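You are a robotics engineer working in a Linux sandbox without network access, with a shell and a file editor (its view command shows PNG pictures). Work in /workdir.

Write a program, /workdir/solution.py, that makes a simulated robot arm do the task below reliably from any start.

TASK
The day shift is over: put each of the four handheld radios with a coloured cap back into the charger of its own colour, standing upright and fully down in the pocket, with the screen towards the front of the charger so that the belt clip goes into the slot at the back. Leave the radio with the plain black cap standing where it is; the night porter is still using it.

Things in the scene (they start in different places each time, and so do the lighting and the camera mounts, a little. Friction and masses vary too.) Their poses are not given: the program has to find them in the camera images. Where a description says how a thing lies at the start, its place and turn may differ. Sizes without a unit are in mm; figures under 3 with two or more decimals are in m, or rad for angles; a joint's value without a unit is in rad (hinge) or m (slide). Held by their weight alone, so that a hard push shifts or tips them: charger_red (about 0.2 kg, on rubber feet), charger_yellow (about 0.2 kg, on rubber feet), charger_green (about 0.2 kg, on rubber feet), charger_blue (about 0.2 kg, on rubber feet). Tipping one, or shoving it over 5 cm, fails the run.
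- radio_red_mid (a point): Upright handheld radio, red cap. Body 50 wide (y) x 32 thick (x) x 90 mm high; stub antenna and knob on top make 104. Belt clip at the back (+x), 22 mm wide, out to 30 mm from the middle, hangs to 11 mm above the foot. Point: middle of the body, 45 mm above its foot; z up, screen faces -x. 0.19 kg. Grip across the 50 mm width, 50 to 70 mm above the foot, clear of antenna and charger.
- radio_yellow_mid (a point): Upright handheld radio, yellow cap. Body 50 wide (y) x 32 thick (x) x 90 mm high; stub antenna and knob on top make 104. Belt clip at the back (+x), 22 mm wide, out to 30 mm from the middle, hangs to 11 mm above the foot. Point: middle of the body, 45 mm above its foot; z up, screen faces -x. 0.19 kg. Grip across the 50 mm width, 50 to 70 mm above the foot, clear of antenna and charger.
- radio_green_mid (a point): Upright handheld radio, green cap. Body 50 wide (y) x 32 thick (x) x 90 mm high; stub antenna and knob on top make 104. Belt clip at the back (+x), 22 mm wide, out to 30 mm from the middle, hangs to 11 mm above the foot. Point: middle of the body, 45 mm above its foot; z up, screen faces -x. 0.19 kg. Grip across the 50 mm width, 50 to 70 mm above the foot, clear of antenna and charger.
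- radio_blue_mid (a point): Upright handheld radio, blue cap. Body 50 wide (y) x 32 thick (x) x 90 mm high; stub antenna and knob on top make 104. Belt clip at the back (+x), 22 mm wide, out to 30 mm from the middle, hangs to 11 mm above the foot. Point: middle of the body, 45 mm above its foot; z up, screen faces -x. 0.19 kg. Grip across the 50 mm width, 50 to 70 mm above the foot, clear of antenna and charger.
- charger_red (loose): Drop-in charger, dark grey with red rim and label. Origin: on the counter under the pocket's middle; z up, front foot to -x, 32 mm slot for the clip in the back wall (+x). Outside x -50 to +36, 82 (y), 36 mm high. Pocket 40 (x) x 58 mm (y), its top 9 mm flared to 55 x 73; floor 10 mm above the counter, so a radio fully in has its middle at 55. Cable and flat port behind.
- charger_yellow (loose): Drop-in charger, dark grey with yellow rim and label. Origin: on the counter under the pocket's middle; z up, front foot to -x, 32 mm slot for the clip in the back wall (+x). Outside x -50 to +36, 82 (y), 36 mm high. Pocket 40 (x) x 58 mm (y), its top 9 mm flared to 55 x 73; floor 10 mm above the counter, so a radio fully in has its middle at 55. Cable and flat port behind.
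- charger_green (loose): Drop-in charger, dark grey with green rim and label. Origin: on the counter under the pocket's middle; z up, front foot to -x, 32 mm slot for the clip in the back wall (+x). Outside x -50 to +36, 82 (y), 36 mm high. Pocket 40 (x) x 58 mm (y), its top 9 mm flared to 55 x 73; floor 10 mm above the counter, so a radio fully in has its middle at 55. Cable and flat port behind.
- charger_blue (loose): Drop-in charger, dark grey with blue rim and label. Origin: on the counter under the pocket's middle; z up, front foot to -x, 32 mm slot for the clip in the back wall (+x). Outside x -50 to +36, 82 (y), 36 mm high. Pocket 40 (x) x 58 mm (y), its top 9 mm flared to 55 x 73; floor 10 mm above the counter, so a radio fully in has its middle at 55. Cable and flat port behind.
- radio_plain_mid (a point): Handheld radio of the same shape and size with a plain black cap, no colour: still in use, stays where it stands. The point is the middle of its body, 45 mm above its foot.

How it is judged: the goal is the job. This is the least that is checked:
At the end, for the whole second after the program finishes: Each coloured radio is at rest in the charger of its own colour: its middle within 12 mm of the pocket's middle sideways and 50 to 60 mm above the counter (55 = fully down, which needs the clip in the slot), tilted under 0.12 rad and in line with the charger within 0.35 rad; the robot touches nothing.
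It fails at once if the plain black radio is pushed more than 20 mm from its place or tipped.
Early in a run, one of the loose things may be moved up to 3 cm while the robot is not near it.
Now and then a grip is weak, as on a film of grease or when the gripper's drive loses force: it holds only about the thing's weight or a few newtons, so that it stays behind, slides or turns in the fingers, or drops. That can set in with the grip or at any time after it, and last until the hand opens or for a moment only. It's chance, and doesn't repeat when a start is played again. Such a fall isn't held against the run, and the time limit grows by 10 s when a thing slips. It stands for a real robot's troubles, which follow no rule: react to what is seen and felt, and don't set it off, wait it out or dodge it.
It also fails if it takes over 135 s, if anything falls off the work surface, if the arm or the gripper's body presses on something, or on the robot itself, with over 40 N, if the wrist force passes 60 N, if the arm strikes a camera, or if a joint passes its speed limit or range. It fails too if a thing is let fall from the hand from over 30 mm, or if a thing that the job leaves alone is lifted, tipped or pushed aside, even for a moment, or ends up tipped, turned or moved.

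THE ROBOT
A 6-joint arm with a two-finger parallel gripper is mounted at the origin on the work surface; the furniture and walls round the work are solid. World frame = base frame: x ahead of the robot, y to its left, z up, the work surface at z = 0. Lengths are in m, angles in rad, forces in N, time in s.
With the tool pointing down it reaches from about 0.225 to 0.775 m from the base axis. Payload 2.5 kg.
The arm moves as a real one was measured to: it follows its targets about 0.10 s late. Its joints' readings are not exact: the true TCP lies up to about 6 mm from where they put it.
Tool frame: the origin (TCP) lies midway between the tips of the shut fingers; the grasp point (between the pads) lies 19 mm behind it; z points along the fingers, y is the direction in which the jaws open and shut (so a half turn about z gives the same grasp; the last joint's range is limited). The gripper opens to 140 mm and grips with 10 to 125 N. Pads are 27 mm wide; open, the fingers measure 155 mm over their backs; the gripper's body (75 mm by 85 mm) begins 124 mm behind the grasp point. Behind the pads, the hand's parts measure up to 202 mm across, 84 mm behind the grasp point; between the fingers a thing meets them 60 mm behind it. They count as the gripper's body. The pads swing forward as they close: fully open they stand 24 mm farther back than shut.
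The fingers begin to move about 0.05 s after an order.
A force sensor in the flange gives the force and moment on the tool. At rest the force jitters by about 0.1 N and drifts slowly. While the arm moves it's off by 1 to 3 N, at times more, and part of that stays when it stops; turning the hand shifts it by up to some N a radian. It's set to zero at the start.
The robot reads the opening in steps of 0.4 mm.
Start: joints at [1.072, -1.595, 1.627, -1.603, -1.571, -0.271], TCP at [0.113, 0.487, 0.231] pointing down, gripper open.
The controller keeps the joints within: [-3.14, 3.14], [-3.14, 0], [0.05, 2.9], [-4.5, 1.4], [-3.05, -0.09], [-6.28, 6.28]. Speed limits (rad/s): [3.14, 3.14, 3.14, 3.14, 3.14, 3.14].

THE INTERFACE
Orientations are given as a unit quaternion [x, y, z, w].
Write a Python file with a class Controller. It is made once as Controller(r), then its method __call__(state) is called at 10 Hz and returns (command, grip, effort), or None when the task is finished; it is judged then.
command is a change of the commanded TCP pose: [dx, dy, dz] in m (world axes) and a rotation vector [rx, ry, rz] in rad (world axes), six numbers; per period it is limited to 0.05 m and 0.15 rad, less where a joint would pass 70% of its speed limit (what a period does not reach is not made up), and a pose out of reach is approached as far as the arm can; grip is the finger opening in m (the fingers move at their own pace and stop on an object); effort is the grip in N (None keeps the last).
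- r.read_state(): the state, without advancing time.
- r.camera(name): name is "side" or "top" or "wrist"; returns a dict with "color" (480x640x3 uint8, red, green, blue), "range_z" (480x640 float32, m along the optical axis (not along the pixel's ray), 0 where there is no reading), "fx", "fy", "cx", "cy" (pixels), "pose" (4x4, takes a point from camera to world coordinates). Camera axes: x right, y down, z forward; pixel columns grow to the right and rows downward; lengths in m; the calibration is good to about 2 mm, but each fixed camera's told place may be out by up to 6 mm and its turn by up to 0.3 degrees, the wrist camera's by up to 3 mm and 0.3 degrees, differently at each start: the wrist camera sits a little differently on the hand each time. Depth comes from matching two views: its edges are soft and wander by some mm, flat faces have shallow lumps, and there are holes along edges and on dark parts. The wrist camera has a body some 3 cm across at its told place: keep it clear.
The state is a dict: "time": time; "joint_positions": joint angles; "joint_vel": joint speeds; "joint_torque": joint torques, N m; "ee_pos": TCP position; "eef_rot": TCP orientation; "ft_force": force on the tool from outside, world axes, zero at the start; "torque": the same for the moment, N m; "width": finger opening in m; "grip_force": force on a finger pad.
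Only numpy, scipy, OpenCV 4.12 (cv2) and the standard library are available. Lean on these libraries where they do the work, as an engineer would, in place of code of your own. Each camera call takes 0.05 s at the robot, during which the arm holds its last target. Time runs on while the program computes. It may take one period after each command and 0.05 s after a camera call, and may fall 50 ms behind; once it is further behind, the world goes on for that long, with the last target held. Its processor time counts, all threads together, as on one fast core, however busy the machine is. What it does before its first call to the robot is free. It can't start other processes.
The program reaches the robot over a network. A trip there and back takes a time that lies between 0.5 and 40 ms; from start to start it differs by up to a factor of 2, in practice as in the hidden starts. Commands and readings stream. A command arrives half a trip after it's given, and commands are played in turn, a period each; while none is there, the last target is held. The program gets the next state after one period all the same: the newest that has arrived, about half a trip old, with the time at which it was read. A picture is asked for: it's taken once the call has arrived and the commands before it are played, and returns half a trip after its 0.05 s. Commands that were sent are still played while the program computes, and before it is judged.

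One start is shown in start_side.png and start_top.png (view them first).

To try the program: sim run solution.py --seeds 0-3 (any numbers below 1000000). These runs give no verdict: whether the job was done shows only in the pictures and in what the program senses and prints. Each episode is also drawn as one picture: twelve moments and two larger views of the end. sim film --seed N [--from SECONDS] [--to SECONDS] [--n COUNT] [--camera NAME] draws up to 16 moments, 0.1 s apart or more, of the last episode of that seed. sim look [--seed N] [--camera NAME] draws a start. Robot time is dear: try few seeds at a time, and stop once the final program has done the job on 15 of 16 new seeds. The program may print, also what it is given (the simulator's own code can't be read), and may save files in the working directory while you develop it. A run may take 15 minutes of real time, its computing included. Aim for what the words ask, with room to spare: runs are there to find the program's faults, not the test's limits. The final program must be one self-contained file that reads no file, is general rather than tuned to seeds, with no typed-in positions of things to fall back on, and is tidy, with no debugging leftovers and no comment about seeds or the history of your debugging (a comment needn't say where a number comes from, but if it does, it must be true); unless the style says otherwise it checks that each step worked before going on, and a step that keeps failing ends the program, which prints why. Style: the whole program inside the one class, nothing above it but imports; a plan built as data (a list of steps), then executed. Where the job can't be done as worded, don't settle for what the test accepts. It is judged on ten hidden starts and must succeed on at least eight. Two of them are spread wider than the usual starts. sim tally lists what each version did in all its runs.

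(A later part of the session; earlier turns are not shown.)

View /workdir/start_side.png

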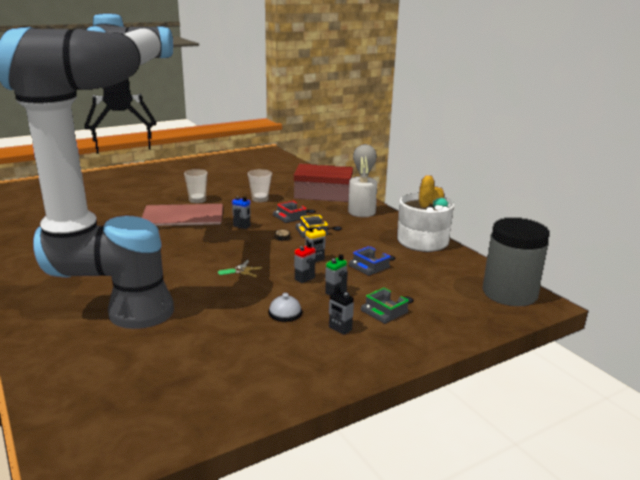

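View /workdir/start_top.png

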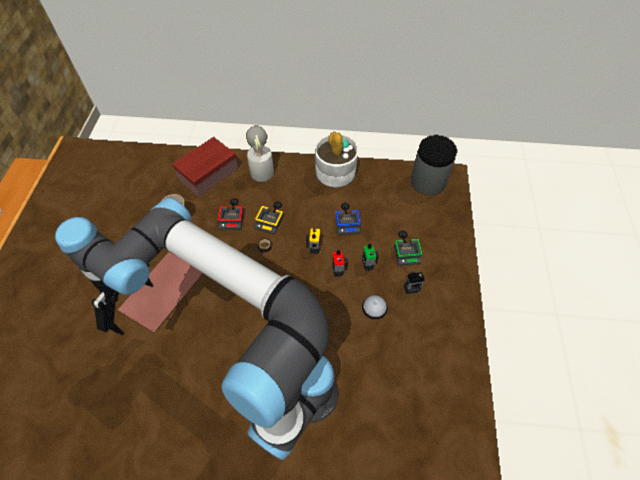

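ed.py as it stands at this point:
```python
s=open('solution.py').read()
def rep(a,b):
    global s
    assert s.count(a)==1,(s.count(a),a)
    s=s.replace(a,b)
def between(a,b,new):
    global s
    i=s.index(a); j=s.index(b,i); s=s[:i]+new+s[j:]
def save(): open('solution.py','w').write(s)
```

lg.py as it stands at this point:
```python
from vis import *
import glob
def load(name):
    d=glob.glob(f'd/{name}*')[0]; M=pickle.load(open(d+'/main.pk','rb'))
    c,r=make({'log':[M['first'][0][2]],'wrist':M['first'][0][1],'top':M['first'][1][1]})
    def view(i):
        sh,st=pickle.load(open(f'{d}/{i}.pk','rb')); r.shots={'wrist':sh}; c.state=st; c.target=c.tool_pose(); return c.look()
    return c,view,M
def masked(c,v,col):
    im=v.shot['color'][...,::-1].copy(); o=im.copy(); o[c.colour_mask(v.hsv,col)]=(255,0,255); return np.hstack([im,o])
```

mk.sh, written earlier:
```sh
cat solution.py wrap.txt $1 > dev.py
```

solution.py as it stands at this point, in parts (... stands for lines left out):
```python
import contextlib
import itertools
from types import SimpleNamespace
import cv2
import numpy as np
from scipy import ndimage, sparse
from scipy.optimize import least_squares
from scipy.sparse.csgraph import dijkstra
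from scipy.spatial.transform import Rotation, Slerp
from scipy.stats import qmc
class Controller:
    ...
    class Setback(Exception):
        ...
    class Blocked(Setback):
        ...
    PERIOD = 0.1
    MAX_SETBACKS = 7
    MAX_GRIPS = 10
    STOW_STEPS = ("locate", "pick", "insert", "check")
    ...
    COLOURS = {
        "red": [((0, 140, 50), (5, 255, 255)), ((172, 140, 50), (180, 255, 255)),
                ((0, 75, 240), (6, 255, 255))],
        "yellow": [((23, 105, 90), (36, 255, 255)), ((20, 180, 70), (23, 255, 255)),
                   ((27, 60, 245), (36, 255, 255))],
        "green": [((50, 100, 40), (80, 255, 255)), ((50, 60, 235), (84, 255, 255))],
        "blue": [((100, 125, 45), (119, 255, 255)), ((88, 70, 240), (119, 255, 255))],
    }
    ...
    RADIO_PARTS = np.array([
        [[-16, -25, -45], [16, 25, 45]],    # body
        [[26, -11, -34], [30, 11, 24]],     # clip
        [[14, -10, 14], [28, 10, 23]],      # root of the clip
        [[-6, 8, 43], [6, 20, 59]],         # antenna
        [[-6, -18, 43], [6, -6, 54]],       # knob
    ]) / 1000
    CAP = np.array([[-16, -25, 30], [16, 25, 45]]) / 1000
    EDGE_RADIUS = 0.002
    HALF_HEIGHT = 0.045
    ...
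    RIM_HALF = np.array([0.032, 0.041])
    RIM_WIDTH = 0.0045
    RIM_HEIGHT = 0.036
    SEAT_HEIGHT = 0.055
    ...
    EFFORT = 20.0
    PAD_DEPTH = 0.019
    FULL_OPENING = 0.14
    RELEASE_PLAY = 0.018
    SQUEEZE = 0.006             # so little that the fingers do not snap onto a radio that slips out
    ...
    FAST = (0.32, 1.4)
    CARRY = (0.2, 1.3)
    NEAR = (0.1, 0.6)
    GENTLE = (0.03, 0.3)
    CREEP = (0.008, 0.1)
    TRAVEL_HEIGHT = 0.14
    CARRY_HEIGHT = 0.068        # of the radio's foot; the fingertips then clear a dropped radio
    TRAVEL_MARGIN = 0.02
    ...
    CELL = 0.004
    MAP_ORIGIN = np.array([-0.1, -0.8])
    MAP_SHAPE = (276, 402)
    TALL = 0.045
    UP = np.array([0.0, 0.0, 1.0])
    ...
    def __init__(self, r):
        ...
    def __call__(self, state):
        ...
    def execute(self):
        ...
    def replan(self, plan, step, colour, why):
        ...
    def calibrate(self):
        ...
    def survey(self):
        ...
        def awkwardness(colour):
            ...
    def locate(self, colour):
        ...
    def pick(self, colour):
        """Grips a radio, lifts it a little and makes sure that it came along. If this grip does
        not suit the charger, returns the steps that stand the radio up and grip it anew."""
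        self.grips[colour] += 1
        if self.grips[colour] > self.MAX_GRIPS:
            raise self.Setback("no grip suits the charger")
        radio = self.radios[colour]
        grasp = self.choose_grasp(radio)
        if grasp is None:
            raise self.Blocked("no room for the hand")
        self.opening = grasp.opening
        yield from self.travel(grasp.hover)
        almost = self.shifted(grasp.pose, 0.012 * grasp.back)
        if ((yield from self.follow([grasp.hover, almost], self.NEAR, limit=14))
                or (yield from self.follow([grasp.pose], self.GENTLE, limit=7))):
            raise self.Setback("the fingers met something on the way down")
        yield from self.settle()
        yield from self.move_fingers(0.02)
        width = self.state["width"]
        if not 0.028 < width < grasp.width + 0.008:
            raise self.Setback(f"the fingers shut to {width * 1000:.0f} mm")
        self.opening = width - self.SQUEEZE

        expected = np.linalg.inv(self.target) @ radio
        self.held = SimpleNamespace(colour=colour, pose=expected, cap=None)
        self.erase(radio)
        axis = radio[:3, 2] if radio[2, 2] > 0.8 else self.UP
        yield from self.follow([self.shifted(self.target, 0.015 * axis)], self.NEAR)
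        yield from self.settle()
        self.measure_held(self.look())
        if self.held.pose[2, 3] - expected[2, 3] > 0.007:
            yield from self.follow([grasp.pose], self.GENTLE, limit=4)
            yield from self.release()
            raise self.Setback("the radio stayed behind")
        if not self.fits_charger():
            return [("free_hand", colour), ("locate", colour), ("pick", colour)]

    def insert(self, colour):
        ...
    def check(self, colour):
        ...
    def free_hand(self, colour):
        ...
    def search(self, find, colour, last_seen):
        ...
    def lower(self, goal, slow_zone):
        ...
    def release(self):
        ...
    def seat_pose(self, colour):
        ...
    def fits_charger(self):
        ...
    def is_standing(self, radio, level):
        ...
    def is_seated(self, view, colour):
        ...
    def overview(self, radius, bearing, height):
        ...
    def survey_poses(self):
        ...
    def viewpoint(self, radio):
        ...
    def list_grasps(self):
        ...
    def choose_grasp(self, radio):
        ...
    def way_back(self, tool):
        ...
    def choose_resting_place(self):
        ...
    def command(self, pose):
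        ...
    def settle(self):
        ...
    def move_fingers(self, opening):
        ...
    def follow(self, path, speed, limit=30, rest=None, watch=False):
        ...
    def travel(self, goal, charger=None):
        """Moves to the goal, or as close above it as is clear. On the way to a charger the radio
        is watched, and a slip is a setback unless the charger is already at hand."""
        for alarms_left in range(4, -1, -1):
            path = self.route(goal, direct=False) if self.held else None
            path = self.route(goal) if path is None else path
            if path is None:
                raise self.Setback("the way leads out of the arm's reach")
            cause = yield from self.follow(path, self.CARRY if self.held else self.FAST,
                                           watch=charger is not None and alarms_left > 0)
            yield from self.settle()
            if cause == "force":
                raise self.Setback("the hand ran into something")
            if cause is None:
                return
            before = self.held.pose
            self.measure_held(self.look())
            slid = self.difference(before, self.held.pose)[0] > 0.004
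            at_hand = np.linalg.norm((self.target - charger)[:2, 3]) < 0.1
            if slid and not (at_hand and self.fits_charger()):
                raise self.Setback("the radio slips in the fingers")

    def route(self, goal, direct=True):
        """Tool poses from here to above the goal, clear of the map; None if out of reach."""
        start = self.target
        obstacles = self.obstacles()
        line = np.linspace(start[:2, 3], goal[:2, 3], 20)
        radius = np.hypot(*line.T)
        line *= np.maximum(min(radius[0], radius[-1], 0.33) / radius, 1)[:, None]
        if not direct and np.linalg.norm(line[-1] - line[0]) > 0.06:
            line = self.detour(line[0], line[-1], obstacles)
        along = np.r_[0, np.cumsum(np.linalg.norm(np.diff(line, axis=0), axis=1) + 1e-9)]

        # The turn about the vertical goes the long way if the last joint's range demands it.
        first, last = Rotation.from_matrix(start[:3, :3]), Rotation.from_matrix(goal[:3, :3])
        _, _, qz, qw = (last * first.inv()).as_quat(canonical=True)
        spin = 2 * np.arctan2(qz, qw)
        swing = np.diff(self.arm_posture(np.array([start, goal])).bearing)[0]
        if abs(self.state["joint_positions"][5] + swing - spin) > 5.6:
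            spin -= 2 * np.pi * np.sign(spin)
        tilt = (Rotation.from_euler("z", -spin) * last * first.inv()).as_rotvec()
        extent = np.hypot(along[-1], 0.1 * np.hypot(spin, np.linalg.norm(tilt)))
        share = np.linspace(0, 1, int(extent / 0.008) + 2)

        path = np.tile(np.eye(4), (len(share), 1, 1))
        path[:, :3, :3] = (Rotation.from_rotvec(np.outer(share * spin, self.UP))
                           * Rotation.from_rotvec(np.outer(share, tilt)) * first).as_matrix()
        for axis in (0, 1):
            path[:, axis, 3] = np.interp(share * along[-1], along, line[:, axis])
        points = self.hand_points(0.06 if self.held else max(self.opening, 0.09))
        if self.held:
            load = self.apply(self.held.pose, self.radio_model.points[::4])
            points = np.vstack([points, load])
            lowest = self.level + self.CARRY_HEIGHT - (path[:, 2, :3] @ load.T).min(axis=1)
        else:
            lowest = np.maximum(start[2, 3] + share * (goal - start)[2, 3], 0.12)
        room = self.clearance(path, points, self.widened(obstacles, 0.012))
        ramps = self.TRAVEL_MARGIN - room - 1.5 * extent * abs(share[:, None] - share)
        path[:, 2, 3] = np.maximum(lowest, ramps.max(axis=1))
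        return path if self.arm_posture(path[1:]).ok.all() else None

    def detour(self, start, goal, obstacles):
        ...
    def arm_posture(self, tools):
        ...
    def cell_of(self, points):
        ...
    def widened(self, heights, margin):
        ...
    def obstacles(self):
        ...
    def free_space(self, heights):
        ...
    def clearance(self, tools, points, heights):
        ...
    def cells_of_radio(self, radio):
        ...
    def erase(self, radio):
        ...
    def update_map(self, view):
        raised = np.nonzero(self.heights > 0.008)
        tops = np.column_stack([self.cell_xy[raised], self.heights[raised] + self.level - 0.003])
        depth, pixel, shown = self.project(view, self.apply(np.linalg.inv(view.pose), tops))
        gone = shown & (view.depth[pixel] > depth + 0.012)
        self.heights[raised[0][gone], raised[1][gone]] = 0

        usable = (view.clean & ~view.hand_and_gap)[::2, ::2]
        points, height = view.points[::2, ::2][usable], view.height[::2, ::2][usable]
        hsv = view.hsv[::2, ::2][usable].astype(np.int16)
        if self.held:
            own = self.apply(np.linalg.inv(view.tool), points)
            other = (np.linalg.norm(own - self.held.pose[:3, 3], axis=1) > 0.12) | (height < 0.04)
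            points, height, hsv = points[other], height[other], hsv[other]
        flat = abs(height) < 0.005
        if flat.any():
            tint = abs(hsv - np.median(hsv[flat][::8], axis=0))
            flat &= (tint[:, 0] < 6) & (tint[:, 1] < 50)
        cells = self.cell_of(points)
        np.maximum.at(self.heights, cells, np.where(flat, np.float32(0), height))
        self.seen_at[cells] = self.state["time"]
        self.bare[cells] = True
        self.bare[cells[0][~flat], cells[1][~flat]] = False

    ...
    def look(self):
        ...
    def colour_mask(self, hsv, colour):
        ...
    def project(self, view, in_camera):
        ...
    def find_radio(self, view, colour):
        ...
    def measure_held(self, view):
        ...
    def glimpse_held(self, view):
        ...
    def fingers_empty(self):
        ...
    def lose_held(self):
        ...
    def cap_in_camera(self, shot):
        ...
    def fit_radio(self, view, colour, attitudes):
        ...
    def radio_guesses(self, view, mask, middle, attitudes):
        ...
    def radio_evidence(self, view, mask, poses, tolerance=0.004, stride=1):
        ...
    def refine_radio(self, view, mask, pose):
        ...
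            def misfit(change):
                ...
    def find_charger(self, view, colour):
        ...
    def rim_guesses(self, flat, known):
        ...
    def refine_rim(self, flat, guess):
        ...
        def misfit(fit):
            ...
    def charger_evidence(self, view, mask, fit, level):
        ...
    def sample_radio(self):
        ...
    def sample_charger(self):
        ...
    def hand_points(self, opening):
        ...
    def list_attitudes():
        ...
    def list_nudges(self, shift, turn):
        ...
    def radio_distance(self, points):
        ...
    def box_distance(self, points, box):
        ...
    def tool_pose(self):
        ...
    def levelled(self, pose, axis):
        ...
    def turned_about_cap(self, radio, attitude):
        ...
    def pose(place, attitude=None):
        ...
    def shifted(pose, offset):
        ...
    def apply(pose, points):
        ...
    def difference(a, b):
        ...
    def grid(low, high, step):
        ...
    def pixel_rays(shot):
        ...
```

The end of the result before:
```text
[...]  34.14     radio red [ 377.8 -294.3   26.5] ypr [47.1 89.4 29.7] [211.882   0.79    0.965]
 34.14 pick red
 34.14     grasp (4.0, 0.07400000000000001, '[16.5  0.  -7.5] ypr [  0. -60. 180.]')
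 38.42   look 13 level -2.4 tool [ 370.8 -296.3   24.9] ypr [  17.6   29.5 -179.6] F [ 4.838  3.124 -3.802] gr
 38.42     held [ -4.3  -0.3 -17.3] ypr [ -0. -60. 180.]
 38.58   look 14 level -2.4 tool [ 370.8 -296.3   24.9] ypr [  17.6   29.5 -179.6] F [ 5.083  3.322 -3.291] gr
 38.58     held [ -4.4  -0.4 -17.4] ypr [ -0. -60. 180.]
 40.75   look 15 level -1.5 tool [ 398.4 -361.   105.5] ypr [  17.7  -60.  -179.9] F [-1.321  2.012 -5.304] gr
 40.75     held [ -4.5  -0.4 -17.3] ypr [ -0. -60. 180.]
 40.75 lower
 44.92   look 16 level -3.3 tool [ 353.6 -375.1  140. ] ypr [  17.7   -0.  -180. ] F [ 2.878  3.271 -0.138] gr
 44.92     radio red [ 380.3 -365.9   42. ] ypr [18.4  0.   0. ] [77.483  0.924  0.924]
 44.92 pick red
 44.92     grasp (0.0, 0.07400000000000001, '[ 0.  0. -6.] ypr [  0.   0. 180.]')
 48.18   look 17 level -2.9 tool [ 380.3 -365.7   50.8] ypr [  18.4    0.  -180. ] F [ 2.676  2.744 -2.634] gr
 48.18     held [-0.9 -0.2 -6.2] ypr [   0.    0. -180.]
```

```bash
cd /workdir; sed -i "s/from_euler('z',.5)/from_euler('z',.85)/; s/fingers//; s/f\[:,2\].min()-.008/f[:,2].min()-.003/" roll.txt; sh mk.sh roll.txt; sim run dev.py --seeds 13; for r in $(ls -dt d/r*|head -1); do awk '/INJECT/{p=1} /^ *[0-9.]+ insert/{p=0} p' $r/ev.txt | grep -vE "release|free_hand|locate" | cut -c1-130; echo; done
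```

```text
seed 13: ran (66.49 s, 0.24 s of it while the program computed)
  peaks (forces smoothed over 0.04 s; joint_speed as a share of its limit): {'wrist_N': 14.03, 'joint_speed': 0.44}
  printed:
    12.2 s, insert red: the way leads out of the arm's reach
    65.0 s: all four radios are in their chargers
    log r16633_2022
     27.14     SEATED red [ 0.1  1.  55.6] ypr [-0.9 -0.1  0.8]
     41.80     SEATED green [ 0.4  0.7 55.5] ypr [0.1 0.4 0.9]
     52.55     SEATED blue [-1.1  0.3 55.4] ypr [-1.   0.3  0.5]
     65.05     SEATED yellow [-1.5  0.8 55.5] ypr [-0.4  0.7  0.1]
seed 13 drawn, picture: /workdir/pics/film_20_13.png
1 run
```

```bash
cd /workdir; python3 - <<'E'
s=open('roll.txt').read()
s=s.replace("Rotation.from_euler('z',s.rng.uniform(-3,3))*A","Rotation.from_euler('z',np.arctan2(s.cell_xy[k][1],s.cell_xy[k][0])-np.sign(s.cell_xy[k][1])*1.3)*A")
open('roll.txt','w').write(s)
E
sh mk.sh roll.txt; sim run dev.py --seeds 13; for r in $(ls -dt d/r*|head -1); do awk '/INJECT/{p=1} /^ *[0-9.]+ insert/{p=0} p' $r/ev.txt | grep -vE "release|free_hand|locate" | cut -c1-130; echo; done
```

```text
seed 13: ran (17.1 s, 0.17 s of it while the program computed)
  peaks (forces smoothed over 0.04 s; joint_speed as a share of its limit): {'wrist_N': 3.49, 'joint_speed': 0.49}
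  printed:
    Traceback (most recent call last):
      File "/workdir/dev.py", line 1156, in __call__
        try: o=super().__call__(st)
               ~~~~~~~~~~~~~~~~^^^^
      File "/workdir/dev.py", line 112, in __call__
        return next(self.program, None)
      File "/workdir/dev.py", line 125, in execute
        further = yield from (action(colour) if colour else action())
                  ^^^^^^^^^^^^^^^^^^^^^^^^^^^^^^^^^^^^^^^^^^^^^^^^^^^
      File "/workdir/dev.py", line 1126, in g
        s.say(n,*[x for x in a if isinstance(x,str)]); return (yield from f(*a))
                                                               ^^^^^^^^^^^^^^^^
      File "/workdir/dev.py", line 1186, in insert
        yield from s.move_(.13); yield from s.release()
                   ^^^^^^^
    AttributeError: 'Controller' object has no attribute 'move_'
    
    log r16668_2069
seed 13 drawn, picture: /workdir/pics/film_21_13.png
1 run
 15.78 INJECT
```

```bash
cd /workdir; sed -i 's/s.move_(/s.move_fingers(/' roll.txt; grep -n "f=A\|f\[:" roll.txt; sh mk.sh roll.txt; sim run dev.py --seeds 13; for r in $(ls -dt d/r*|head -1); do awk '/INJECT/{p=1} /^ *[0-9.]+ insert/{p=0} p' $r/ev.txt | grep -vE "release|free_hand|locate" | cut -c1-130; echo; done
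```

```text
27:            f=A.apply(s.apply(np.linalg.inv(s.held.pose),s.hand_points(.075)))
28:            return s.pose([*radio[:2,3],s.level-min(f[:,2].min()-.003,A.apply(s.radio_model.corners)[:,2].min())],A)
seed 13: ran (32.88 s, 0.42 s of it while the program computed)
  peaks (forces smoothed over 0.04 s; joint_speed as a share of its limit): {'wrist_N': 3.5, 'joint_speed': 0.66}
  printed:
    17.1 s, insert red: injected
    31.6 s, locate red: the way leads out of the arm's reach
    31.6 s, locate red: the way leads out of the arm's reach
    31.6 s, locate red: the way leads out of the arm's reach
    31.6 s, locate red: the way leads out of the arm's reach
    31.6 s, locate red: the way leads out of the arm's reach
    31.6 s, locate red: the way leads out of the arm's reach
    31.6 s, locate red: the way leads out of the arm's reach
    Giving up: 'locate' keeps failing: the way leads out of the arm's reach
    log r16720_2114
seed 13 drawn, picture: /workdir/pics/film_22_13.png
1 run
 15.82 INJECT
 17.12 SETBACK insert red injected
 21.22   look 6 level -3.1 tool [ 287.3 -283.8  140. ] ypr [-44.7  -0.  180. ] F [6.179 1.913 0.067] grip 0.0
 21.22     radio red [ 377.8 -296.6   26.7] ypr [43.5 89.4 13.1] [216.086   0.792   0.969]
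 21.99   look 7 level -3.1 tool [ 330.5 -259.6  140. ] ypr [ -38.2    0.  -180. ] F [5.523 2.373 0.271] grip 0.0
 21.99     radio red [ 377.6 -297.5   26.6] ypr [73.1 89.2 42.1] [211.853   0.789   0.964]
 21.99 pick red
 21.99     grasp (3.54, 0.07400000000000001, '[ 0.7 -0.   1.3] ypr [  0. -45. 180.]')
 26.47   look 8 level -2.4 tool [ 378.8 -296.7   40.7] ypr [  31.4   44.4 -179.2] F [ 4.877  4.408 -3.939] grip 21.4
 26.47     held [-4.  -0.2  2.2] ypr [  0. -45. 180.]
 26.63   look 9 level -2.4 tool [ 378.7 -296.7   40.7] ypr [  31.4   44.4 -179.2] F [ 4.859  4.334 -4.019] grip 21.4
 26.63     held [-4.1 -0.3  2. ] ypr [  0. -45. 180.]
 28.20   look 10 level -1.5 tool [ 378.2 -295.8   92.7] ypr [  67.9   27.  -121.8] F [ 6.574  0.703 -1.797] grip 21.4
 28.20     held [-4.  -0.1  2.3] ypr [  0. -45. 180.]
 28.20 lower
```

```bash
cd /workdir; python3 - <<'E'
from ed import rep,between,save
rep("""        return path if self.arm_posture(path[1:]).ok.all() else None
""","""        # A route may lead out of an awkward posture, but not into one.
        ok = self.arm_posture(path).ok
        return path if ok[np.argmax(ok):].all() else None
""")
rep("""            path = self.route(goal) if path is None else path
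            if path is None:
""","""            path = self.route(goal) if path is None else path
            if path is None:
                yield from self.straighten()
                path = self.route(goal)
            if path is None:
""")
rep("""    def route(self, goal""",'''    def straighten(self):
        """Points the hand down, well inside the arm's reach, from where more ways are open."""
        x, y = self.target[:2, 3] * 0.5 / np.hypot(*self.target[:2, 3])
        down = self.levelled(self.target, -self.UP)
        path = self.route(self.pose([x, y, self.TRAVEL_HEIGHT], down))
        if path is not None:
            yield from self.follow(path, self.CARRY)
            yield from self.settle()

    def route(self, goal''')
save()
E
sh mk.sh roll.txt; sim run dev.py --seeds 13; for r in $(ls -dt d/r*|head -1); do awk '/INJECT/{p=1} /^ *[0-9.]+ insert/{p=0} p' $r/ev.txt | grep -vE "release|free_hand|locate" | cut -c1-130; echo; done
```

```text
seed 13: ran (120.83 s, 1.16 s of it while the program computed)
  peaks (forces smoothed over 0.04 s; joint_speed as a share of its limit): {'wrist_N': 12.57, 'joint_speed': 0.63}
  printed:
    17.1 s, insert red: injected
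    38.1 s, pick red: the radio has dropped
    44.9 s, pick red: the radio has dropped
    51.4 s, pick red: the radio has dropped
    58.2 s, pick red: the radio has dropped
    119.4 s: all four radios are in their chargers
    log r16942_2156
     81.69     SEATED red [ 1.8 -1.  55.5] ypr [ 0.4 -0.1  0.6]
     96.07     SEATED green [ 0.8  0.6 55.4] ypr [1.3 0.2 0.8]
    106.83     SEATED blue [ 0.2  0.5 55.4] ypr [0.5 0.5 0.5]
    119.38     SEATED yellow [-0.4  0.8 55.5] ypr [-0.7  1.   0.4]
seed 13 drawn, picture: /workdir/pics/film_23_13.png
1 run
 15.79 INJECT
 17.09 SETBACK insert red injected
 21.19   look 6 level -3.1 tool [ 287.3 -283.8  140. ] ypr [-44.7  -0.  180. ] F [6.135 1.534 0.17 ] grip 0.0
 21.19     radio red [ 377.6 -296.3   26.8] ypr [27.9 89.4 -2.4] [211.812   0.785   0.96 ]
 21.95   look 7 level -3.1 tool [ 330.3 -259.3  140. ] ypr [ -38.1    0.  -180. ] F [5.234 2.312 0.162] grip 0.0
 21.95     radio red [ 377.5 -297.6   26.6] ypr [78.9 89.2 47.4] [217.935   0.8     0.978]
 21.95 pick red
 21.95     grasp (3.54, 0.07400000000000001, '[0.7 0.  1.3] ypr [  0. -45. 180.]')
 26.43   look 8 level -2.4 tool [ 378.6 -296.8   40.7] ypr [  32.1   44.4 -179.1] F [ 4.629  4.332 -3.938] grip 21.2
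 26.43     held [-4.  -0.1  1.9] ypr [ -0. -45. 180.]
 26.60   look 9 level -2.4 tool [ 378.6 -296.8   40.7] ypr [  32.1   44.4 -179.1] F [ 4.853  4.202 -4.193] grip 21.2
 26.60     held [-4.  -0.   2.1] ypr [ -0. -45. 180.]
 28.17   look 10 level -1.5 tool [ 378.2 -296.1   92.9] ypr [  68.5   27.  -121.7] F [ 6.853  1.094 -1.669] grip 21.3
 28.17     held [-3.9  0.1  2.1] ypr [ -0. -45. 180.]
 28.17 lower
 34.03   look 11 level -3.1 tool [ 320.9 -258.   137.7] ypr [-38.6   0.1 179.7] F [5.823 2.031 0.023] grip 0.0
 34.03     radio red [ 375.  -295.5   25.4] ypr [121.4  45.   88.8] [235.574   0.809   0.943]
 34.03 pick red
 34.03     grasp (8.84, 0.07, '[ 0.5 -0.5  1.3] ypr [-45. -45. 180.]')
 38.13 SETBACK pick red the radio has dropped
 40.83   look 12 level -3.1 tool [ 327.9 -258.7  140. ] ypr [-38.3   0.  180. ] F [ 6.123  2.184 -0.196] grip 0.0
 40.83     radio red [ 372.5 -292.3   25.4] ypr [122.8  44.5  89. ] [232.156   0.802   0.941]
 40.83 pick red
 40.83     grasp (8.84, 0.07, '[ 0.5 -0.5  1.3] ypr [-45. -45. 180.]')
 44.94 SETBACK pick red the radio has dropped
 47.34   look 13 level -3.1 tool [ 325.3 -255.8  140. ] ypr [-38.2   0.  180. ] F [ 5.694  2.063 -0.056] grip 0.0
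 47.34     radio red [ 370.2 -289.1   25.3] ypr [124.1  45.   89.3] [233.93    0.803   0.946]
 47.34 pick red
 47.34     grasp (8.84, 0.07, '[ 0.5 -0.5  1.3] ypr [-45. -45. 180.]')
 51.42 SETBACK pick red the radio has dropped
 54.12   look 14 level -3.1 tool [ 323.  -252.6  140. ] ypr [-38.   0. 180.] F [ 6.084  2.065 -0.06 ] grip 0.0
 54.12     radio red [ 367.7 -285.9   25.3] ypr [125.2  44.8  89.4] [231.261   0.799   0.941]
 54.12 pick red
 54.12     grasp (8.84, 0.07, '[ 0.5 -0.5  1.3] ypr [-45. -45. 180.]')
 58.20 SETBACK pick red the radio has dropped
 60.90   look 15 level -3.1 tool [ 320.2 -249.2  140. ] ypr [-37.9  -0.  180. ] F [5.862 1.744 0.255] grip 0.0
 60.90     radio red [ 364.2 -282.2   25.3] ypr [125.8  44.6  89.5] [223.786   0.79    0.924]
 60.90 pick red
 60.90     grasp (8.84, 0.07, '[ 0.5 -0.5  1.3] ypr [-45. -45. 180.]')
 65.39   look 16 level -2.4 tool [ 365.3 -281.3   39.4] ypr [  36.5   44.7 -179.4] F [ 4.317  4.365 -3.984] grip 19.3
 65.39     held [-4.   0.4  2.8] ypr [ -54.7  -30.  -144.7]
 65.56   look 17 level -2.5 tool [ 365.2 -281.3   39.4] ypr [  36.5   44.7 -179.4] F [ 4.314  4.015 -3.912] grip 19.3
 65.56     held [-4.1  0.4  2.7] ypr [ -54.7  -30.  -144.7]
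 67.72   look 18 level -1.8 tool [ 366.4 -365.   115.2] ypr [  36.4  -45.  -180. ] F [-1.279  0.266 -3.946] grip 20.0
 67.72     held [-4.   0.6  2.9] ypr [ -54.7  -30.  -144.7]
 67.72 lower
 71.79   look 19 level -3.3 tool [ 361.7 -395.7  140. ] ypr [ 81.5  -0.  180. ] F [ 0.18   0.295 -0.248] grip 0.0
 71.79     radio red [ 364.1 -365.7   42.2] ypr [84.  0.  0.] [77.576  0.924  0.924]
 71.79 pick red
 71.79     grasp (0.0, 0.07400000000000001, '[ 0.  0. -6.] ypr [  0.   0. 180.]')
 75.06   look 20 level -2.9 tool [ 364.1 -365.6   51. ] ypr [  84.   -0. -180.] F [ 0.218 -0.514 -2.838] grip 20.6
 75.06     held [-0.6 -0.3 -6.1] ypr [  0.   0. 180.]
```

```bash
cd /workdir; python3 -c "
from lg import *
c,view,M=load('r16942')
for i in (0,1,2,3,6,7,11,12): v=view(i)
c.find_radio(v,'red'); T=c.radios['red']; g=c.choose_grasp(T); print(g.cost,fmt(g.pose))
o=np.where(c.cells_of_radio(T),0,c.heights); i,j=c.cell_of(T[:3,3]); np.set_printoptions(linewidth=250)
print((o[i-17:i+18,j-17:j+18]*1000).astype(int))
for gr in c.grasps:
    p=T@gr.pose
    if 7.9<gr.cost<9 and p[2,2]<-.66 and abs(p[2,1])<.55: print(round(gr.cost,2),fmt(p),c.arm_posture(p[None]).ok,c.clearance(p[None],c.hand_points(gr.opening),c.widened(o.astype('f4'),.004)))
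"
```

```text
9.0 [ 366.4 -296.2    8.8] ypr [-146.3  -29.3  179.5]
[[0 0 0 ... 0 0 0]
 [0 0 0 ... 0 0 0]
 [0 0 0 ... 0 0 0]
 ...
 [0 0 0 ... 0 0 0]
 [0 0 0 ... 0 0 0]
 [0 0 0 ... 0 0 0]]
8.0 [ 363.1 -298.4   11.8] ypr [-146.1  -44.3  179.4] [False] [-0.0153]
8.0 [ 363.1 -298.4   11.8] ypr [  33.9   44.3 -179.4] [ True] [-0.0153]
8.18 [ 366.6 -296.2   16.1] ypr [-146.1  -44.3  179.4] [False] [-0.0107]
8.18 [ 366.6 -296.2   16.1] ypr [  33.9   44.3 -179.4] [ True] [-0.0107]
8.3 [ 363.1 -298.4   11.8] ypr [-146.1  -44.3  179.4] [False] [-0.0153]
8.3 [ 363.1 -298.4   11.8] ypr [  33.9   44.3 -179.4] [ True] [-0.0153]
8.36 [ 370.1 -293.9   20.4] ypr [-146.1  -44.3  179.4] [False] [-0.006]
8.36 [ 370.1 -293.9   20.4] ypr [  33.9   44.3 -179.4] [ True] [-0.006]
8.44 [ 372.2 -292.4   11.9] ypr [-146.1  -44.3  179.4] [False] [-0.0145]
8.44 [ 372.2 -292.4   11.9] ypr [  33.9   44.3 -179.4] [ True] [-0.0145]
8.48 [ 366.6 -296.2   16.1] ypr [-146.1  -44.3  179.4] [False] [-0.0107]
8.48 [ 366.6 -296.2   16.1] ypr [  33.9   44.3 -179.4] [ True] [-0.0107]
8.54 [ 373.6 -291.6   24.7] ypr [-146.1  -44.3  179.4] [False] [-0.0003]
8.54 [ 373.6 -291.6   24.7] ypr [  33.9   44.3 -179.4] [ True] [-0.0003]
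8.62 [ 375.8 -290.1   16.2] ypr [-146.1  -44.3  179.4] [False] [-0.0056]
8.62 [ 375.8 -290.1   16.2] ypr [  33.9   44.3 -179.4] [ True] [-0.0056]
8.66 [ 370.1 -293.9   20.4] ypr [-146.1  -44.3  179.4] [False] [-0.006]
8.66 [ 370.1 -293.9   20.4] ypr [  33.9   44.3 -179.4] [ True] [-0.006]
8.74 [ 372.2 -292.4   11.9] ypr [-146.1  -44.3  179.4] [False] [-0.0145]
8.74 [ 372.2 -292.4   11.9] ypr [  33.9   44.3 -179.4] [ True] [-0.0145]
8.8 [ 379.3 -287.8   20.5] ypr [-146.1  -44.3  179.4] [False] [-0.004]
8.8 [ 379.3 -287.8   20.5] ypr [  33.9   44.3 -179.4] [ True] [-0.004]
8.84 [ 373.6 -291.6   24.7] ypr [-146.1  -44.3  179.4] [False] [-0.0003]
8.84 [ 373.6 -291.6   24.7] ypr [  33.9   44.3 -179.4] [ True] [-0.0003]
8.88 [ 381.4 -286.3   12. ] ypr [-146.1  -44.3  179.4] [False] [-0.0125]
8.88 [ 381.4 -286.3   12. ] ypr [  33.9   44.3 -179.4] [ True] [-0.0125]
8.92 [ 375.8 -290.1   16.2] ypr [-146.1  -44.3  179.4] [False] [-0.0056]
8.92 [ 358.4 -301.6   20.2] ypr [-146.1  -44.3  179.4] [False] [-0.0069]
8.92 [ 375.8 -290.1   16.2] ypr [  33.9   44.3 -179.4] [ True] [-0.0056]
8.92 [ 358.4 -301.6   20.2] ypr [  33.9   44.3 -179.4] [ True] [-0.0069]
8.98 [ 382.8 -285.5   24.8] ypr [-146.1  -44.3  179.4] [False] [0.0003]
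8.98 [ 382.8 -285.5   24.8] ypr [  33.9   44.3 -179.4] [ True] [0.0003]
```

```bash
cd /workdir; python3 -c "
from lg import *
c,view,M=load('r16942')
for i in (0,1,2,3,6,7,11,12): v=view(i)
c.find_radio(v,'red'); T=c.radios['red']
own=c.cells_of_radio(T); i,j=c.cell_of(T[:3,3])
for a in range(i-17,i+18): print(''.join('  #' if own[a,b] else '%3d'%(c.heights[a,b]*1000) if c.heights[a,b]>0.001 else '  .' for b in range(j-17,j+18)))
"
```

```text
  .  .  .  .  .  .  .  .  .  .  .  .  .  .  .  .  .  .  .  .  .  .  .  .  .  .  .  .  .  .  .  .  .  .  .
  .  .  .  .  .  .  .  .  .  .  .  .  .  .  .  .  .  .  .  .  .  .  .  .  .  .  .  .  .  .  .  .  .  .  .
  .  .  .  .  .  .  .  .  . 11  .  .  .  .  .  .  .  .  .  .  .  .  .  .  .  .  .  .  .  .  .  .  .  .  .
  .  .  .  .  .  .  .  .  .  9  .  .  .  .  .  .  .  .  .  .  .  .  .  .  .  .  .  .  .  .  .  .  .  .  .
  .  .  .  .  .  .  .  .  .  .  .  .  .  .  .  .  .  .  .  .  .  .  .  .  .  .  .  .  .  .  .  .  .  .  .
  .  .  .  .  .  .  .  .  .  .  .  .  .  .  .  #  #  .  .  .  .  .  .  .  .  .  .  .  .  .  .  .  .  .  .
  .  .  .  .  .  .  .  .  .  .  #  #  #  .  #  #  #  #  #  .  .  .  .  .  .  .  .  .  .  .  .  .  .  .  .
  .  .  .  .  .  .  .  .  .  #  #  #  #  #  #  #  #  #  #  #  .  .  .  .  .  .  .  .  .  .  .  .  .  .  .
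  .  .  .  .  .  .  .  .  #  #  #  #  #  #  #  #  #  #  #  #  .  .  .  .  .  .  .  .  .  .  .  .  .  .  .
  .  .  .  .  .  .  .  .  #  #  #  #  #  #  #  #  #  #  #  #  #  #  .  .  .  .  .  .  .  .  .  .  .  .  .
  .  .  .  .  .  .  .  .  #  #  #  #  #  #  #  #  #  #  #  #  #  #  .  .  .  .  .  .  .  .  .  .  .  .  .
  .  .  .  .  .  .  .  # 46  #  #  #  #  #  #  #  #  #  #  #  #  #  .  .  .  .  .  .  .  .  .  .  .  .  .
  .  .  .  .  .  .  .  #  # 46  #  #  #  #  #  #  #  #  #  #  #  #  #  .  .  .  .  .  .  .  .  .  .  .  .
  .  .  .  .  .  .  .  #  #  #  #  #  #  #  #  #  #  #  #  #  #  #  #  #  .  .  .  .  .  .  .  .  .  .  .
  .  .  .  .  .  .  .  .  #  # 45  #  #  #  #  #  #  #  #  #  #  #  #  #  .  .  .  .  .  .  .  .  .  .  .
  .  .  .  .  .  .  .  .  .  #  # 46  #  #  #  #  #  #  #  #  #  #  #  #  #  .  .  .  .  .  .  .  .  .  .
  .  .  .  .  .  .  .  .  .  #  # 46  #  #  #  #  #  #  #  #  #  #  #  #  #  .  .  .  .  .  .  .  .  .  .
  .  .  .  .  .  .  .  .  .  .  #  # 46  #  #  #  #  #  #  #  #  #  #  #  #  #  .  .  .  .  .  .  .  .  .
  .  .  .  .  .  .  .  .  .  .  .  #  # 46  #  #  #  #  #  #  #  #  #  #  #  #  #  .  .  .  .  .  .  .  .
  .  .  .  .  .  .  .  .  .  .  .  .  # 46  #  #  #  #  #  #  #  #  #  #  #  #  #  .  .  .  .  .  .  .  .
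  .  .  .  .  .  .  .  .  .  .  .  .  #  # 46  #  #  #  #  #  #  #  #  #  #  #  #  .  .  .  .  .  .  .  .
  .  .  .  .  .  .  .  .  .  .  .  .  .  #  # 47  #  #  #  #  #  #  #  #  #  #  #  #  .  .  .  .  .  .  .
  .  .  .  .  .  .  .  .  .  .  .  .  .  #  # 47  #  #  #  #  #  #  #  #  #  #  #  #  #  .  .  .  .  .  .
  .  .  .  .  .  .  .  .  .  .  .  .  .  .  #  # 47  #  #  #  #  #  #  #  #  #  #  .  .  .  .  .  .  .  .
  .  .  .  .  .  .  .  .  .  .  .  .  .  .  .  #  # 47  #  #  #  #  #  #  #  #  #  .  .  .  .  .  .  .  .
  .  .  .  .  .  .  .  .  .  .  .  .  .  .  .  #  #  #  #  #  #  #  #  #  #  #  #  #  .  .  .  .  .  .  .
  .  .  .  .  .  .  .  .  .  .  .  .  .  .  .  .  .  # 46  #  #  #  #  #  #  #  #  #  #  .  .  .  .  .  .
  .  .  .  .  .  .  .  .  .  .  .  .  .  .  7  .  .  #  # 47  #  #  #  #  #  .  #  #  .  .  .  .  .  .  .
  .  .  .  .  .  .  .  .  .  .  .  .  .  .  .  .  .  #  #  #  #  #  #  #  #  .  #  #  .  .  .  .  .  .  .
  .  .  .  .  .  .  .  .  .  .  .  .  .  .  .  .  .  .  .  .  .  #  #  #  .  .  .  .  .  .  .  .  .  .  .
  .  .  .  .  .  .  .  .  .  .  .  .  .  .  .  .  .  .  .  .  .  .  .  .  .  .  .  .  .  .  .  .  .  .  .
  .  .  .  .  .  .  .  .  .  .  .  .  .  .  .  .  .  .  .  .  .  .  .  .  .  .  .  .  .  .  .  .  .  .  .
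  .  .  .  .  .  .  .  .  .  .  .  .  .  .  .  .  .  .  .  .  .  .  .  .  .  .  .  .  .  .  .  .  .  .  .
  .  .  .  .  .  .  .  .  .  .  .  .  .  .  .  .  .  .  .  .  .  .  .  .  .  .  .  .  .  .  .  .  .  .  .
  .  .  .  .  .  .  .  .  .  .  .  .  .  .  .  .  .  .  .  .  .  .  .  .  .  .  .  .  .  .  .  .  .  .  .
```

```bash
cd /workdir; python3 - <<'E'
from ed import rep,between,save
rep("gone = shown & (view.depth[pixel] > depth + 0.012)","gone = shown & (view.depth[pixel] > 0) & (view.nearest[pixel] > depth + 0.003)")
rep("raised = np.nonzero(self.heights > 0.008)","raised = np.nonzero(self.heights > 0.006)")
rep("""        self.opening = width - self.SQUEEZE
""","""        if width < 0.052:  # on its edges, the radio may still turn and need the fingers to follow
            self.opening = width - self.SQUEEZE
""")
save()
E
sh mk.sh roll.txt; sim run dev.py --seeds 13; for r in $(ls -dt d/r*|head -1); do awk '/INJECT/{p=1} /^ *[0-9.]+ insert/{p=0} p' $r/ev.txt | grep -vE "release|free_hand|locate" | cut -c1-130; echo; done; sed -n 95,420p solution.py
```

```text
seed 13: ran (118.41 s, 0.64 s of it while the program computed)
  peaks (forces smoothed over 0.04 s; joint_speed as a share of its limit): {'wrist_N': 12.35, 'joint_speed': 0.69}
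  printed:
    19.8 s, insert red: injected
    65.2 s, insert red: the radio slips in the fingers
    117.0 s: all four radios are in their chargers
    log r17142_2242
     78.94     SEATED red [-0.2  0.2 55.5] ypr [-1.  -0.2  0.6]
     93.72     SEATED green [ 0.2  1.  55.5] ypr [0.  0.7 0.7]
    104.49     SEATED blue [-0.4  0.5 55.5] ypr [-0.3  0.5  0.8]
    116.97     SEATED yellow [ 0.2 -0.1 55.5] ypr [-0.6  0.8 -0. ]
seed 13 drawn, picture: /workdir/pics/film_24_13.png
1 run
 18.52 INJECT
 19.82 SETBACK insert red injected
 24.82   look 6 level -3.1 tool [ 287.3 -283.8  140. ] ypr [-44.7  -0.  180. ] F [ 5.887  1.784 -0.25 ] grip 0.0
 24.82     radio red [ 377.2 -296.9   26.7] ypr [40.8 89.3 11. ] [216.149   0.793   0.969]
 25.60   look 7 level -3.1 tool [ 329.9 -259.8  140. ] ypr [ -38.2    0.  -180. ] F [ 5.61   2.079 -0.249] grip 0.0
 25.60     radio red [ 377.2 -297.7   26.6] ypr [67.9 89.2 37.7] [213.921   0.793   0.969]
 25.60 pick red
 25.60     grasp (4.3, 0.063, '[16.5  0.  -7.5] ypr [  0. -60. 180.]')
 32.48   look 8 level -2.6 tool [ 370.8 -301.2   24.9] ypr [  30.5   29.4 -179.4] F [ 4.267  3.706 -3.376] grip 20.6
 32.48     held [ -4.6  -0.2 -16.9] ypr [  -0.  -60. -180.]
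 32.65   look 9 level -2.6 tool [ 370.8 -301.1   24.9] ypr [  30.5   29.4 -179.4] F [ 4.025  3.826 -3.426] grip 20.6
 32.65     held [ -4.6  -0.  -17. ] ypr [  -0.  -60. -180.]
 35.62   look 10 level -1.9 tool [ 364.4 -290.4  204.9] ypr [  53.8   18.5 -127.1] F [ 6.142 -0.014 -1.514] grip 23.9
 35.62     cap moved [ 0.014 -3.405  2.133]
 35.62     held [ -1.7  -0.  -14.1] ypr [  -0.  -60. -180.]
 35.62 lower
 42.38   look 11 level -3.1 tool [ 324.3 -258.5  137.1] ypr [-38.6   0.  179.9] F [6.213 2.481 0.113] grip 0.0
 42.38     radio red [ 335.2 -228.3   21.8] ypr [-59.5   0.5 -89.3] [118.86    0.848   0.892]
 43.23   look 12 level -3.0 tool [ 285.7 -194.6  140.1] ypr [-34.3  -0.  180. ] F [5.613 2.559 0.135] grip 0.0
 43.23     radio red [ 337.4 -228.9   21.6] ypr [-57.3   0.9 -89.2] [134.724   0.883   0.917]
 43.23 pick red
 43.23     grasp (6.48, 0.059, '[ 7.  11.3 -4.5] ypr [ 90. -60. 180.]')
 49.65   look 13 level -2.4 tool [ 337.5 -236.9   25. ] ypr [  33.1   29.2 -179. ] F [ 3.739  3.519 -3.063] grip 20.7
 49.65     held [ -5.3  -6.  -10.8] ypr [ 90.  -0. 120.]
 49.82   look 14 level -2.4 tool [ 337.4 -236.9   25. ] ypr [  33.1   29.2 -179. ] F [ 3.803  3.667 -3.26 ] grip 20.7
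 49.82     held [ -5.4  -6.1 -10.8] ypr [ 90.   0. 120.]
 54.38   look 15 level -1.6 tool [ 315.3 -316.5  194.5] ypr [  33.5  -60.  -180. ] F [-1.805  0.336 -4.67 ] grip 20.7
 54.38     held [ -5.2  -6.1 -10.9] ypr [ 90.  -0. 120.]
 54.38 lower
 59.85   look 16 level -3.1 tool [ 285.6 -293.1  140. ] ypr [ -56.5   -0.  -180. ] F [6.563 1.02  0.068] grip 0.0
 59.85     radio red [ 299.8 -315.    41.9] ypr [-55.2   0.    0. ] [71.416  0.892  0.892]
 59.85 pick red
 59.85     grasp (0.0, 0.07400000000000001, '[ 0.  0. -6.] ypr [  0.   0. 180.]')
 63.12   look 17 level -2.7 tool [ 299.8 -314.8   50.7] ypr [ -55.2    0.  -180. ] F [ 6.447  1.667 -2.898] grip 20.1
 63.12     held [-0.1 -0.3 -6.5] ypr [   0.    0. -180.]

        self.nudges = [self.list_nudges(0.006, 0.22), self.list_nudges(0.003, 0.1)]
        self.heights = np.zeros(self.MAP_SHAPE, np.float32)
        self.bare = np.zeros(self.MAP_SHAPE, bool)
        self.seen_at = np.zeros(self.MAP_SHAPE, np.float32)
        cells = np.moveaxis(np.indices(self.MAP_SHAPE), 0, -1)
        self.cell_xy = self.MAP_ORIGIN + (cells + 0.5) * self.CELL
        self.level = 0.0            # height of the counter as last seen under the hand
        self.radios, self.chargers = {}, {}
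        self.stowed = set()
        self.grips = dict.fromkeys(self.COLOURS, 0)
        self.held = None            # colour, pose in the tool frame and look of the held radio
        self.opening = self.FULL_OPENING
        self.state = self.target = self.mount = self.mount_fix = self.rays = self.to_edge = None
        self.program = self.execute()

    def __call__(self, state):
        self.state = state
        return next(self.program, None)

    def execute(self):
        """Works through the plan, and rewrites a radio's part of it after a setback."""
        self.target = self.tool_pose()
        plan = [("calibrate", None), ("survey", None)]
        setbacks = dict.fromkeys([None, *self.COLOURS], 0)
        while plan:
            step, colour = plan.pop(0)
            try:
                if step in ("locate", "pick", "insert") and colour in self.stowed:
                    continue
                action = getattr(self, step)
                further = yield from (action(colour) if colour else action())
                plan = (further or []) + plan
            except self.Setback as why:
                print(f"{self.state['time']:.1f} s, {step} {colour or 'all'}: {why}")
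                setbacks[colour] += 1
                if setbacks[colour] > (self.MAX_SETBACKS if colour else 1):
                    print(f"Giving up: '{step}' keeps failing: {why}")
                    return
                plan = self.replan(plan, step, colour, why)
        print(f"{self.state['time']:.1f} s: all four radios are in their chargers")

    def replan(self, plan, step, colour, why):
        if colour is None:
            return [(step, None)] + plan
        others = [entry for entry in plan if entry[1] != colour]
        again = [(name, colour) for name in self.STOW_STEPS]
        if isinstance(why, self.Blocked):
            return others + again
        if step != "pick" and self.held is None:
            # A falling radio may have knocked a neighbour that was already in place.
            others += [("check", c) for c in sorted(self.stowed - {colour})
                       if np.linalg.norm((self.radios[c] - self.target)[:2, 3]) < 0.2
                       and ("check", c) not in others]
        self.stowed.discard(colour)
        return [("free_hand", colour)] + again + others

    # ----------------------------------------------------------------- steps

    def calibrate(self):
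        """Centres the wrist camera between the open pads; maps the counter's edge and the tall
        things far out with the top camera."""
        yield from self.settle()
        shot = self.r.camera("wrist")
        self.rays = self.pixel_rays(shot)
        told = np.linalg.inv(self.tool_pose()) @ shot["pose"]
        x, y, z = self.apply(told, (self.rays * shot["range_z"][..., None])[shot["range_z"] > 0]).T
        on_pads = (abs(x) < 0.008) & (abs(z + 0.055) < 0.02)
        pads = [y[on_pads & (abs(y - side * self.state["width"] / 2) < 0.008)] for side in (-1, 1)]
        offset = np.mean([np.median(pad) for pad in pads]) if min(map(len, pads)) > 50 else 0.0
        self.mount = self.pose([0, -offset, 0]) @ told
        self.mount_fix = np.linalg.inv(told) @ self.mount

        shot = self.r.camera("top")
        depth = shot["range_z"]
        points = self.apply(shot["pose"], (self.pixel_rays(shot) * depth[..., None])[depth > 0])
        far = (np.hypot(*points[:, :2].T) > 0.75) & (points[:, 2] > 0.06) & (points[:, 2] < 0.4)
        np.maximum.at(self.heights, self.cell_of(points[far]), points[far, 2])
        eye, below = shot["pose"][:3, 3], points[points[:, 2] < -0.15]
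        counter = np.ones(self.MAP_SHAPE, np.uint8)
        counter[self.cell_of(eye + (below - eye) * eye[2] / (eye[2] - below[:, 2:]))] = 0
        self.to_edge = cv2.distanceTransform(counter, cv2.DIST_L2, 5) * self.CELL

    def survey(self):
        """Finds all radios and chargers; returns the steps that stow the radios."""
        self.opening = self.FULL_OPENING
        for count, viewpoint in enumerate(self.survey_poses(), 1):
            yield from self.travel(viewpoint)
            view = self.look()
            for colour in self.COLOURS:
                if colour not in self.chargers:
                    self.find_charger(view, colour)
                if colour not in self.radios:
                    self.find_radio(view, colour)
            missing = [f"{c} radio" for c in self.COLOURS if c not in self.radios]
            missing += [f"{c} charger" for c in self.COLOURS if c not in self.chargers]
            if count >= 4 and not missing:
                break
        else:
            raise self.Setback("cannot find the " + ", ".join(missing))

        def awkwardness(colour):
            grasp = self.choose_grasp(self.radios[colour])
            return grasp.cost if grasp else np.inf, self.radios[colour][1, 3]

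        order = sorted(self.COLOURS, key=awkwardness)
        return [(step, colour) for colour in order for step in self.STOW_STEPS]

    def locate(self, colour):
        """Measures a radio from close by, until a look agrees with the one before."""
        for _ in range(4):
            before = self.radios[colour]
            self.opening = 0.09
            yield from self.travel(self.viewpoint(before))
            view = self.look()
            if not self.find_radio(view, colour):
                yield from self.search(self.find_radio, colour, before)
                continue
            shift, turn = self.difference(before, self.radios[colour])
            if shift < 0.02 and turn < 0.4:
                if self.is_seated(view, colour):
                    self.stowed.add(colour)
                return
        raise self.Setback("no steady sight of the radio")

    def pick(self, colour):
        """Grips a radio, lifts it a little and makes sure that it came along. If this grip does
        not suit the charger, returns the steps that stand the radio up and grip it anew."""
        self.grips[colour] += 1
        if self.grips[colour] > self.MAX_GRIPS:
            raise self.Setback("no grip suits the charger")
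        radio = self.radios[colour]
        grasp = self.choose_grasp(radio)
        if grasp is None:
            raise self.Blocked("no room for the hand")
        self.opening = grasp.opening
        yield from self.travel(grasp.hover)
        almost = self.shifted(grasp.pose, 0.012 * grasp.back)
        if ((yield from self.follow([grasp.hover, almost], self.NEAR, limit=14))
                or (yield from self.follow([grasp.pose], self.GENTLE, limit=7))):
            raise self.Setback("the fingers met something on the way down")
        yield from self.settle()
        yield from self.move_fingers(0.02)
        width = self.state["width"]
        if not 0.028 < width < grasp.width + 0.008:
            raise self.Setback(f"the fingers shut to {width * 1000:.0f} mm")
        if width < 0.052:  # on its edges, the radio may still turn and need the fingers to follow
            self.opening = width - self.SQUEEZE

        expected = np.linalg.inv(self.target) @ radio
        self.held = SimpleNamespace(colour=colour, pose=expected, cap=None)
        self.erase(radio)
        axis = radio[:3, 2] if radio[2, 2] > 0.8 else self.UP
        yield from self.follow([self.shifted(self.target, 0.015 * axis)], self.NEAR)
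        yield from self.settle()
        self.measure_held(self.look())
        if self.held.pose[2, 3] - expected[2, 3] > 0.007:
            yield from self.follow([grasp.pose], self.GENTLE, limit=4)
            yield from self.release()
            raise self.Setback("the radio stayed behind")
        if not self.fits_charger():
            return [("free_hand", colour), ("locate", colour), ("pick", colour)]

    def insert(self, colour):
        """Carries the held radio to its charger, lines it up by sight and lowers it in."""
        for stand_off in (0.04, 0.09):
            charger = self.chargers[colour]
            seat = self.seat_pose(colour)
            yield from self.travel(self.shifted(seat, -stand_off * seat[:3, 0]), charger)
            view = self.look()
            self.measure_held(view)
            if self.find_charger(view, colour):
                break
        else:
            del self.chargers[colour]
            raise self.Setback("the charger is not where it was")

        for _ in range(4):
            yield from self.travel(self.seat_pose(colour), self.chargers[colour])
            view = self.look()
            self.measure_held(view)
            self.find_charger(view, colour)
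            seat = self.seat_pose(colour)
            _, turn = self.difference(seat, self.target)
            if np.linalg.norm((seat - self.target)[:2, 3]) < 0.005 and turn < 0.08:
                break
        else:
            raise self.Setback("the radio does not stay lined up")

        yield from self.lower(seat, self.RIM_HEIGHT - 0.005)
        view = self.look()
        self.measure_held(view)
        if self.radios[colour][2, 3] - view.level(seat) > self.SEAT_HEIGHT + 0.008:
            raise self.Setback("the radio is caught on the charger")
        yield from self.release()

    def check(self, colour):
        """Makes sure by sight that a radio stands fully down in its charger."""
        self.stowed.discard(colour)
        yield from self.locate(colour)
        if colour not in self.stowed:
            raise self.Setback("the radio is not seated")

    def free_hand(self, colour):
        """Leaves the hand empty and clear; a radio still in it is put on the counter."""
        if self.held:
            yield from self.settle()
            self.glimpse_held(self.look())
        if self.held and not self.is_standing(self.radios[colour], self.level):
            radio = self.choose_resting_place()
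            yield from self.travel(radio @ np.linalg.inv(self.held.pose))
            self.glimpse_held(self.look())
            if self.held:
                goal = radio @ np.linalg.inv(self.held.pose)
                yield from self.lower(goal, 0.012)
                self.radios[colour] = self.target @ self.held.pose
                if self.target[2, 3] > goal[2, 3] + 0.02:
                    self.glimpse_held(self.look())
                    raise self.Setback("the radio met something on the way down")
        yield from self.release()
        if colour not in self.chargers:
            yield from self.search(self.find_charger, colour, self.target)

    # ---------------------------------------------------------- parts of steps

    def search(self, find, colour, last_seen):
        """Looks for a thing, first from high above where it was and then everywhere."""
        self.opening = self.FULL_OPENING
        x, y = last_seen[:2, 3]
        nearby = [self.overview(np.clip(np.hypot(x, y) + step, 0.32, 0.62), np.arctan2(y, x), 0.26)
                  for step in (-0.05, -0.16)]
        for viewpoint in nearby + self.survey_poses():
            yield from self.travel(viewpoint)
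            if find(self.look(), colour):
                return
        raise self.Setback("not to be seen anywhere")

    def lower(self, goal, slow_zone):
        """Lowers the held radio until it touches down, slowly over the last stretch."""
        above = goal.copy()
        above[2, 3] = self.target[2, 3]
        rest = self.state["ft_force"]
        stages = [([above, self.shifted(goal, slow_zone * self.UP)], self.NEAR, 10),
                  ([self.shifted(goal, 0.002 * self.UP)], self.GENTLE, 5),
                  ([self.shifted(goal, -0.004 * self.UP)], self.CREEP, 3)]
        for path, speed, limit in stages:
            if (yield from self.follow(path, speed, limit=limit, rest=rest)):
                break
        yield from self.settle()

    def release(self):
        """Opens the hand and draws it up and clear."""
        self.held = None
        back, rise = self.UP, self.TRAVEL_HEIGHT - self.target[2, 3]
        if self.state["width"] > self.opening + 0.001:
            yield from self.move_fingers(self.state["width"] + self.RELEASE_PLAY)
            back, rise = self.way_back(self.target), max(rise, 0.06)
        if rise > 0.005:
            yield from self.follow([self.shifted(self.target, rise * back / back[2])], self.CARRY)

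    def seat_pose(self, colour):
        """The tool pose at which the held radio is fully down in its charger."""
        charger = self.chargers[colour]
        seat = self.shifted(charger, self.SEAT_HEIGHT * self.UP) @ np.linalg.inv(self.held.pose)
        if not (self.fits_charger() and self.arm_posture(seat[None]).ok[0]):
            raise self.Setback("the radio has moved too far in the fingers")
        return seat

    def fits_charger(self):
        """Whether the radio is held across its width, from above and clear of the rim."""
        tool = np.linalg.inv(self.held.pose)
        tips = self.SEAT_HEIGHT + tool[2, 3] - 0.0135 * abs(tool[2, 0])
        return (abs(tool[1, 1]) > 0.98 and tool[2, 2] < -np.cos(0.4)
                and self.RIM_HEIGHT - 0.001 < tips < self.SEAT_HEIGHT + 0.028)

    def is_standing(self, radio, level):
        return radio[2, 2] > np.cos(0.13) and abs(radio[2, 3] - level - self.HALF_HEIGHT) < 0.005

    def is_seated(self, view, colour):
        radio = self.radios[colour]
        if np.linalg.norm((radio - self.chargers[colour])[:2, 3]) > 0.06:
            return False
        self.find_charger(view, colour)
        inside = np.linalg.inv(self.chargers[colour]) @ radio
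        return (np.hypot(*inside[:2, 3]) < 0.009 and inside[0, 0] > np.cos(0.3)
                and inside[2, 2] > np.cos(0.1)
                and abs(radio[2, 3] - view.level(radio) - self.SEAT_HEIGHT) < 0.0035)

    # ------------------------------------------------------- choice of poses

    def overview(self, radius, bearing, height):
        place = [radius * np.cos(bearing), radius * np.sin(bearing), height]
        return self.pose(place, Rotation.from_euler("ZYX", [bearing, -0.1, np.pi]))

    def survey_poses(self):
        """Four views of the middle of the arm's reach, then its inner and outer parts."""
        rings = [(0.5, (0.7, 0.23, -0.23, -0.7)), (0.33, (-1.0, -0.35, 0.35, 1.0)),
                 (0.62, (1.0, 0.5, 0.0, -0.5, -1.0))]
        return [self.overview(radius, bearing, 0.35) for radius, ring in rings for bearing in ring]

    def viewpoint(self, radio):
        """A tool pose that shows a radio just beyond the fingertips."""
        x, y, z = radio[:3, 3]
        if radio[2, 2] > 0.9:
            heading, stand_off = np.arctan2(radio[1, 0], radio[0, 0]), 0.03
        else:
            heading, stand_off = np.arctan2(y, x), 0.06
        place = [x - stand_off * np.cos(heading), y - stand_off * np.sin(heading),
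                 self.TRAVEL_HEIGHT]
        return self.pose(place, Rotation.from_euler("ZX", [heading, np.pi]))

    def list_grasps(self):
        """Tool poses in the radio's frame, the most useful first."""
        grasps = []
        # Turn about the radio's axis, middle and width of what the pads span, cost. The diagonal
        # grips are for a radio that lies propped on the edge of its clip.
        sides = [(0, 0.0, 0.05, 0.0), (180, 0.0, 0.05, 0.5)]
        sides += [(turn, 0.007, 0.046, 2.0) for turn in (90, 270)]
        sides += [(turn, 0.0, 0.057, 5.0) for turn in (45, 135, 225, 315)]
        leans = [0, 15, -15, 30, -30, 45, -45, 60, -60, 75, -75, 90, -90, 110, -110]
        for (turn, middle, width, cost), lean, height, shallow, play in itertools.product(
                sides, leans, (0.013, 0.002, 0.024, -0.012), (0, 0.006, 0.012, 0.018),
                (0.024, 0.013)):
            attitude = Rotation.from_euler("ZYX", [turn, lean, 180], degrees=True)
            pose = self.pose([middle, 0, height], attitude)
            pose = self.shifted(pose, (self.PAD_DEPTH - shallow) * pose[:3, 2])
            deepest = -((self.radio_model.corners - pose[:3, 3]) @ pose[:3, 2]).min()
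```

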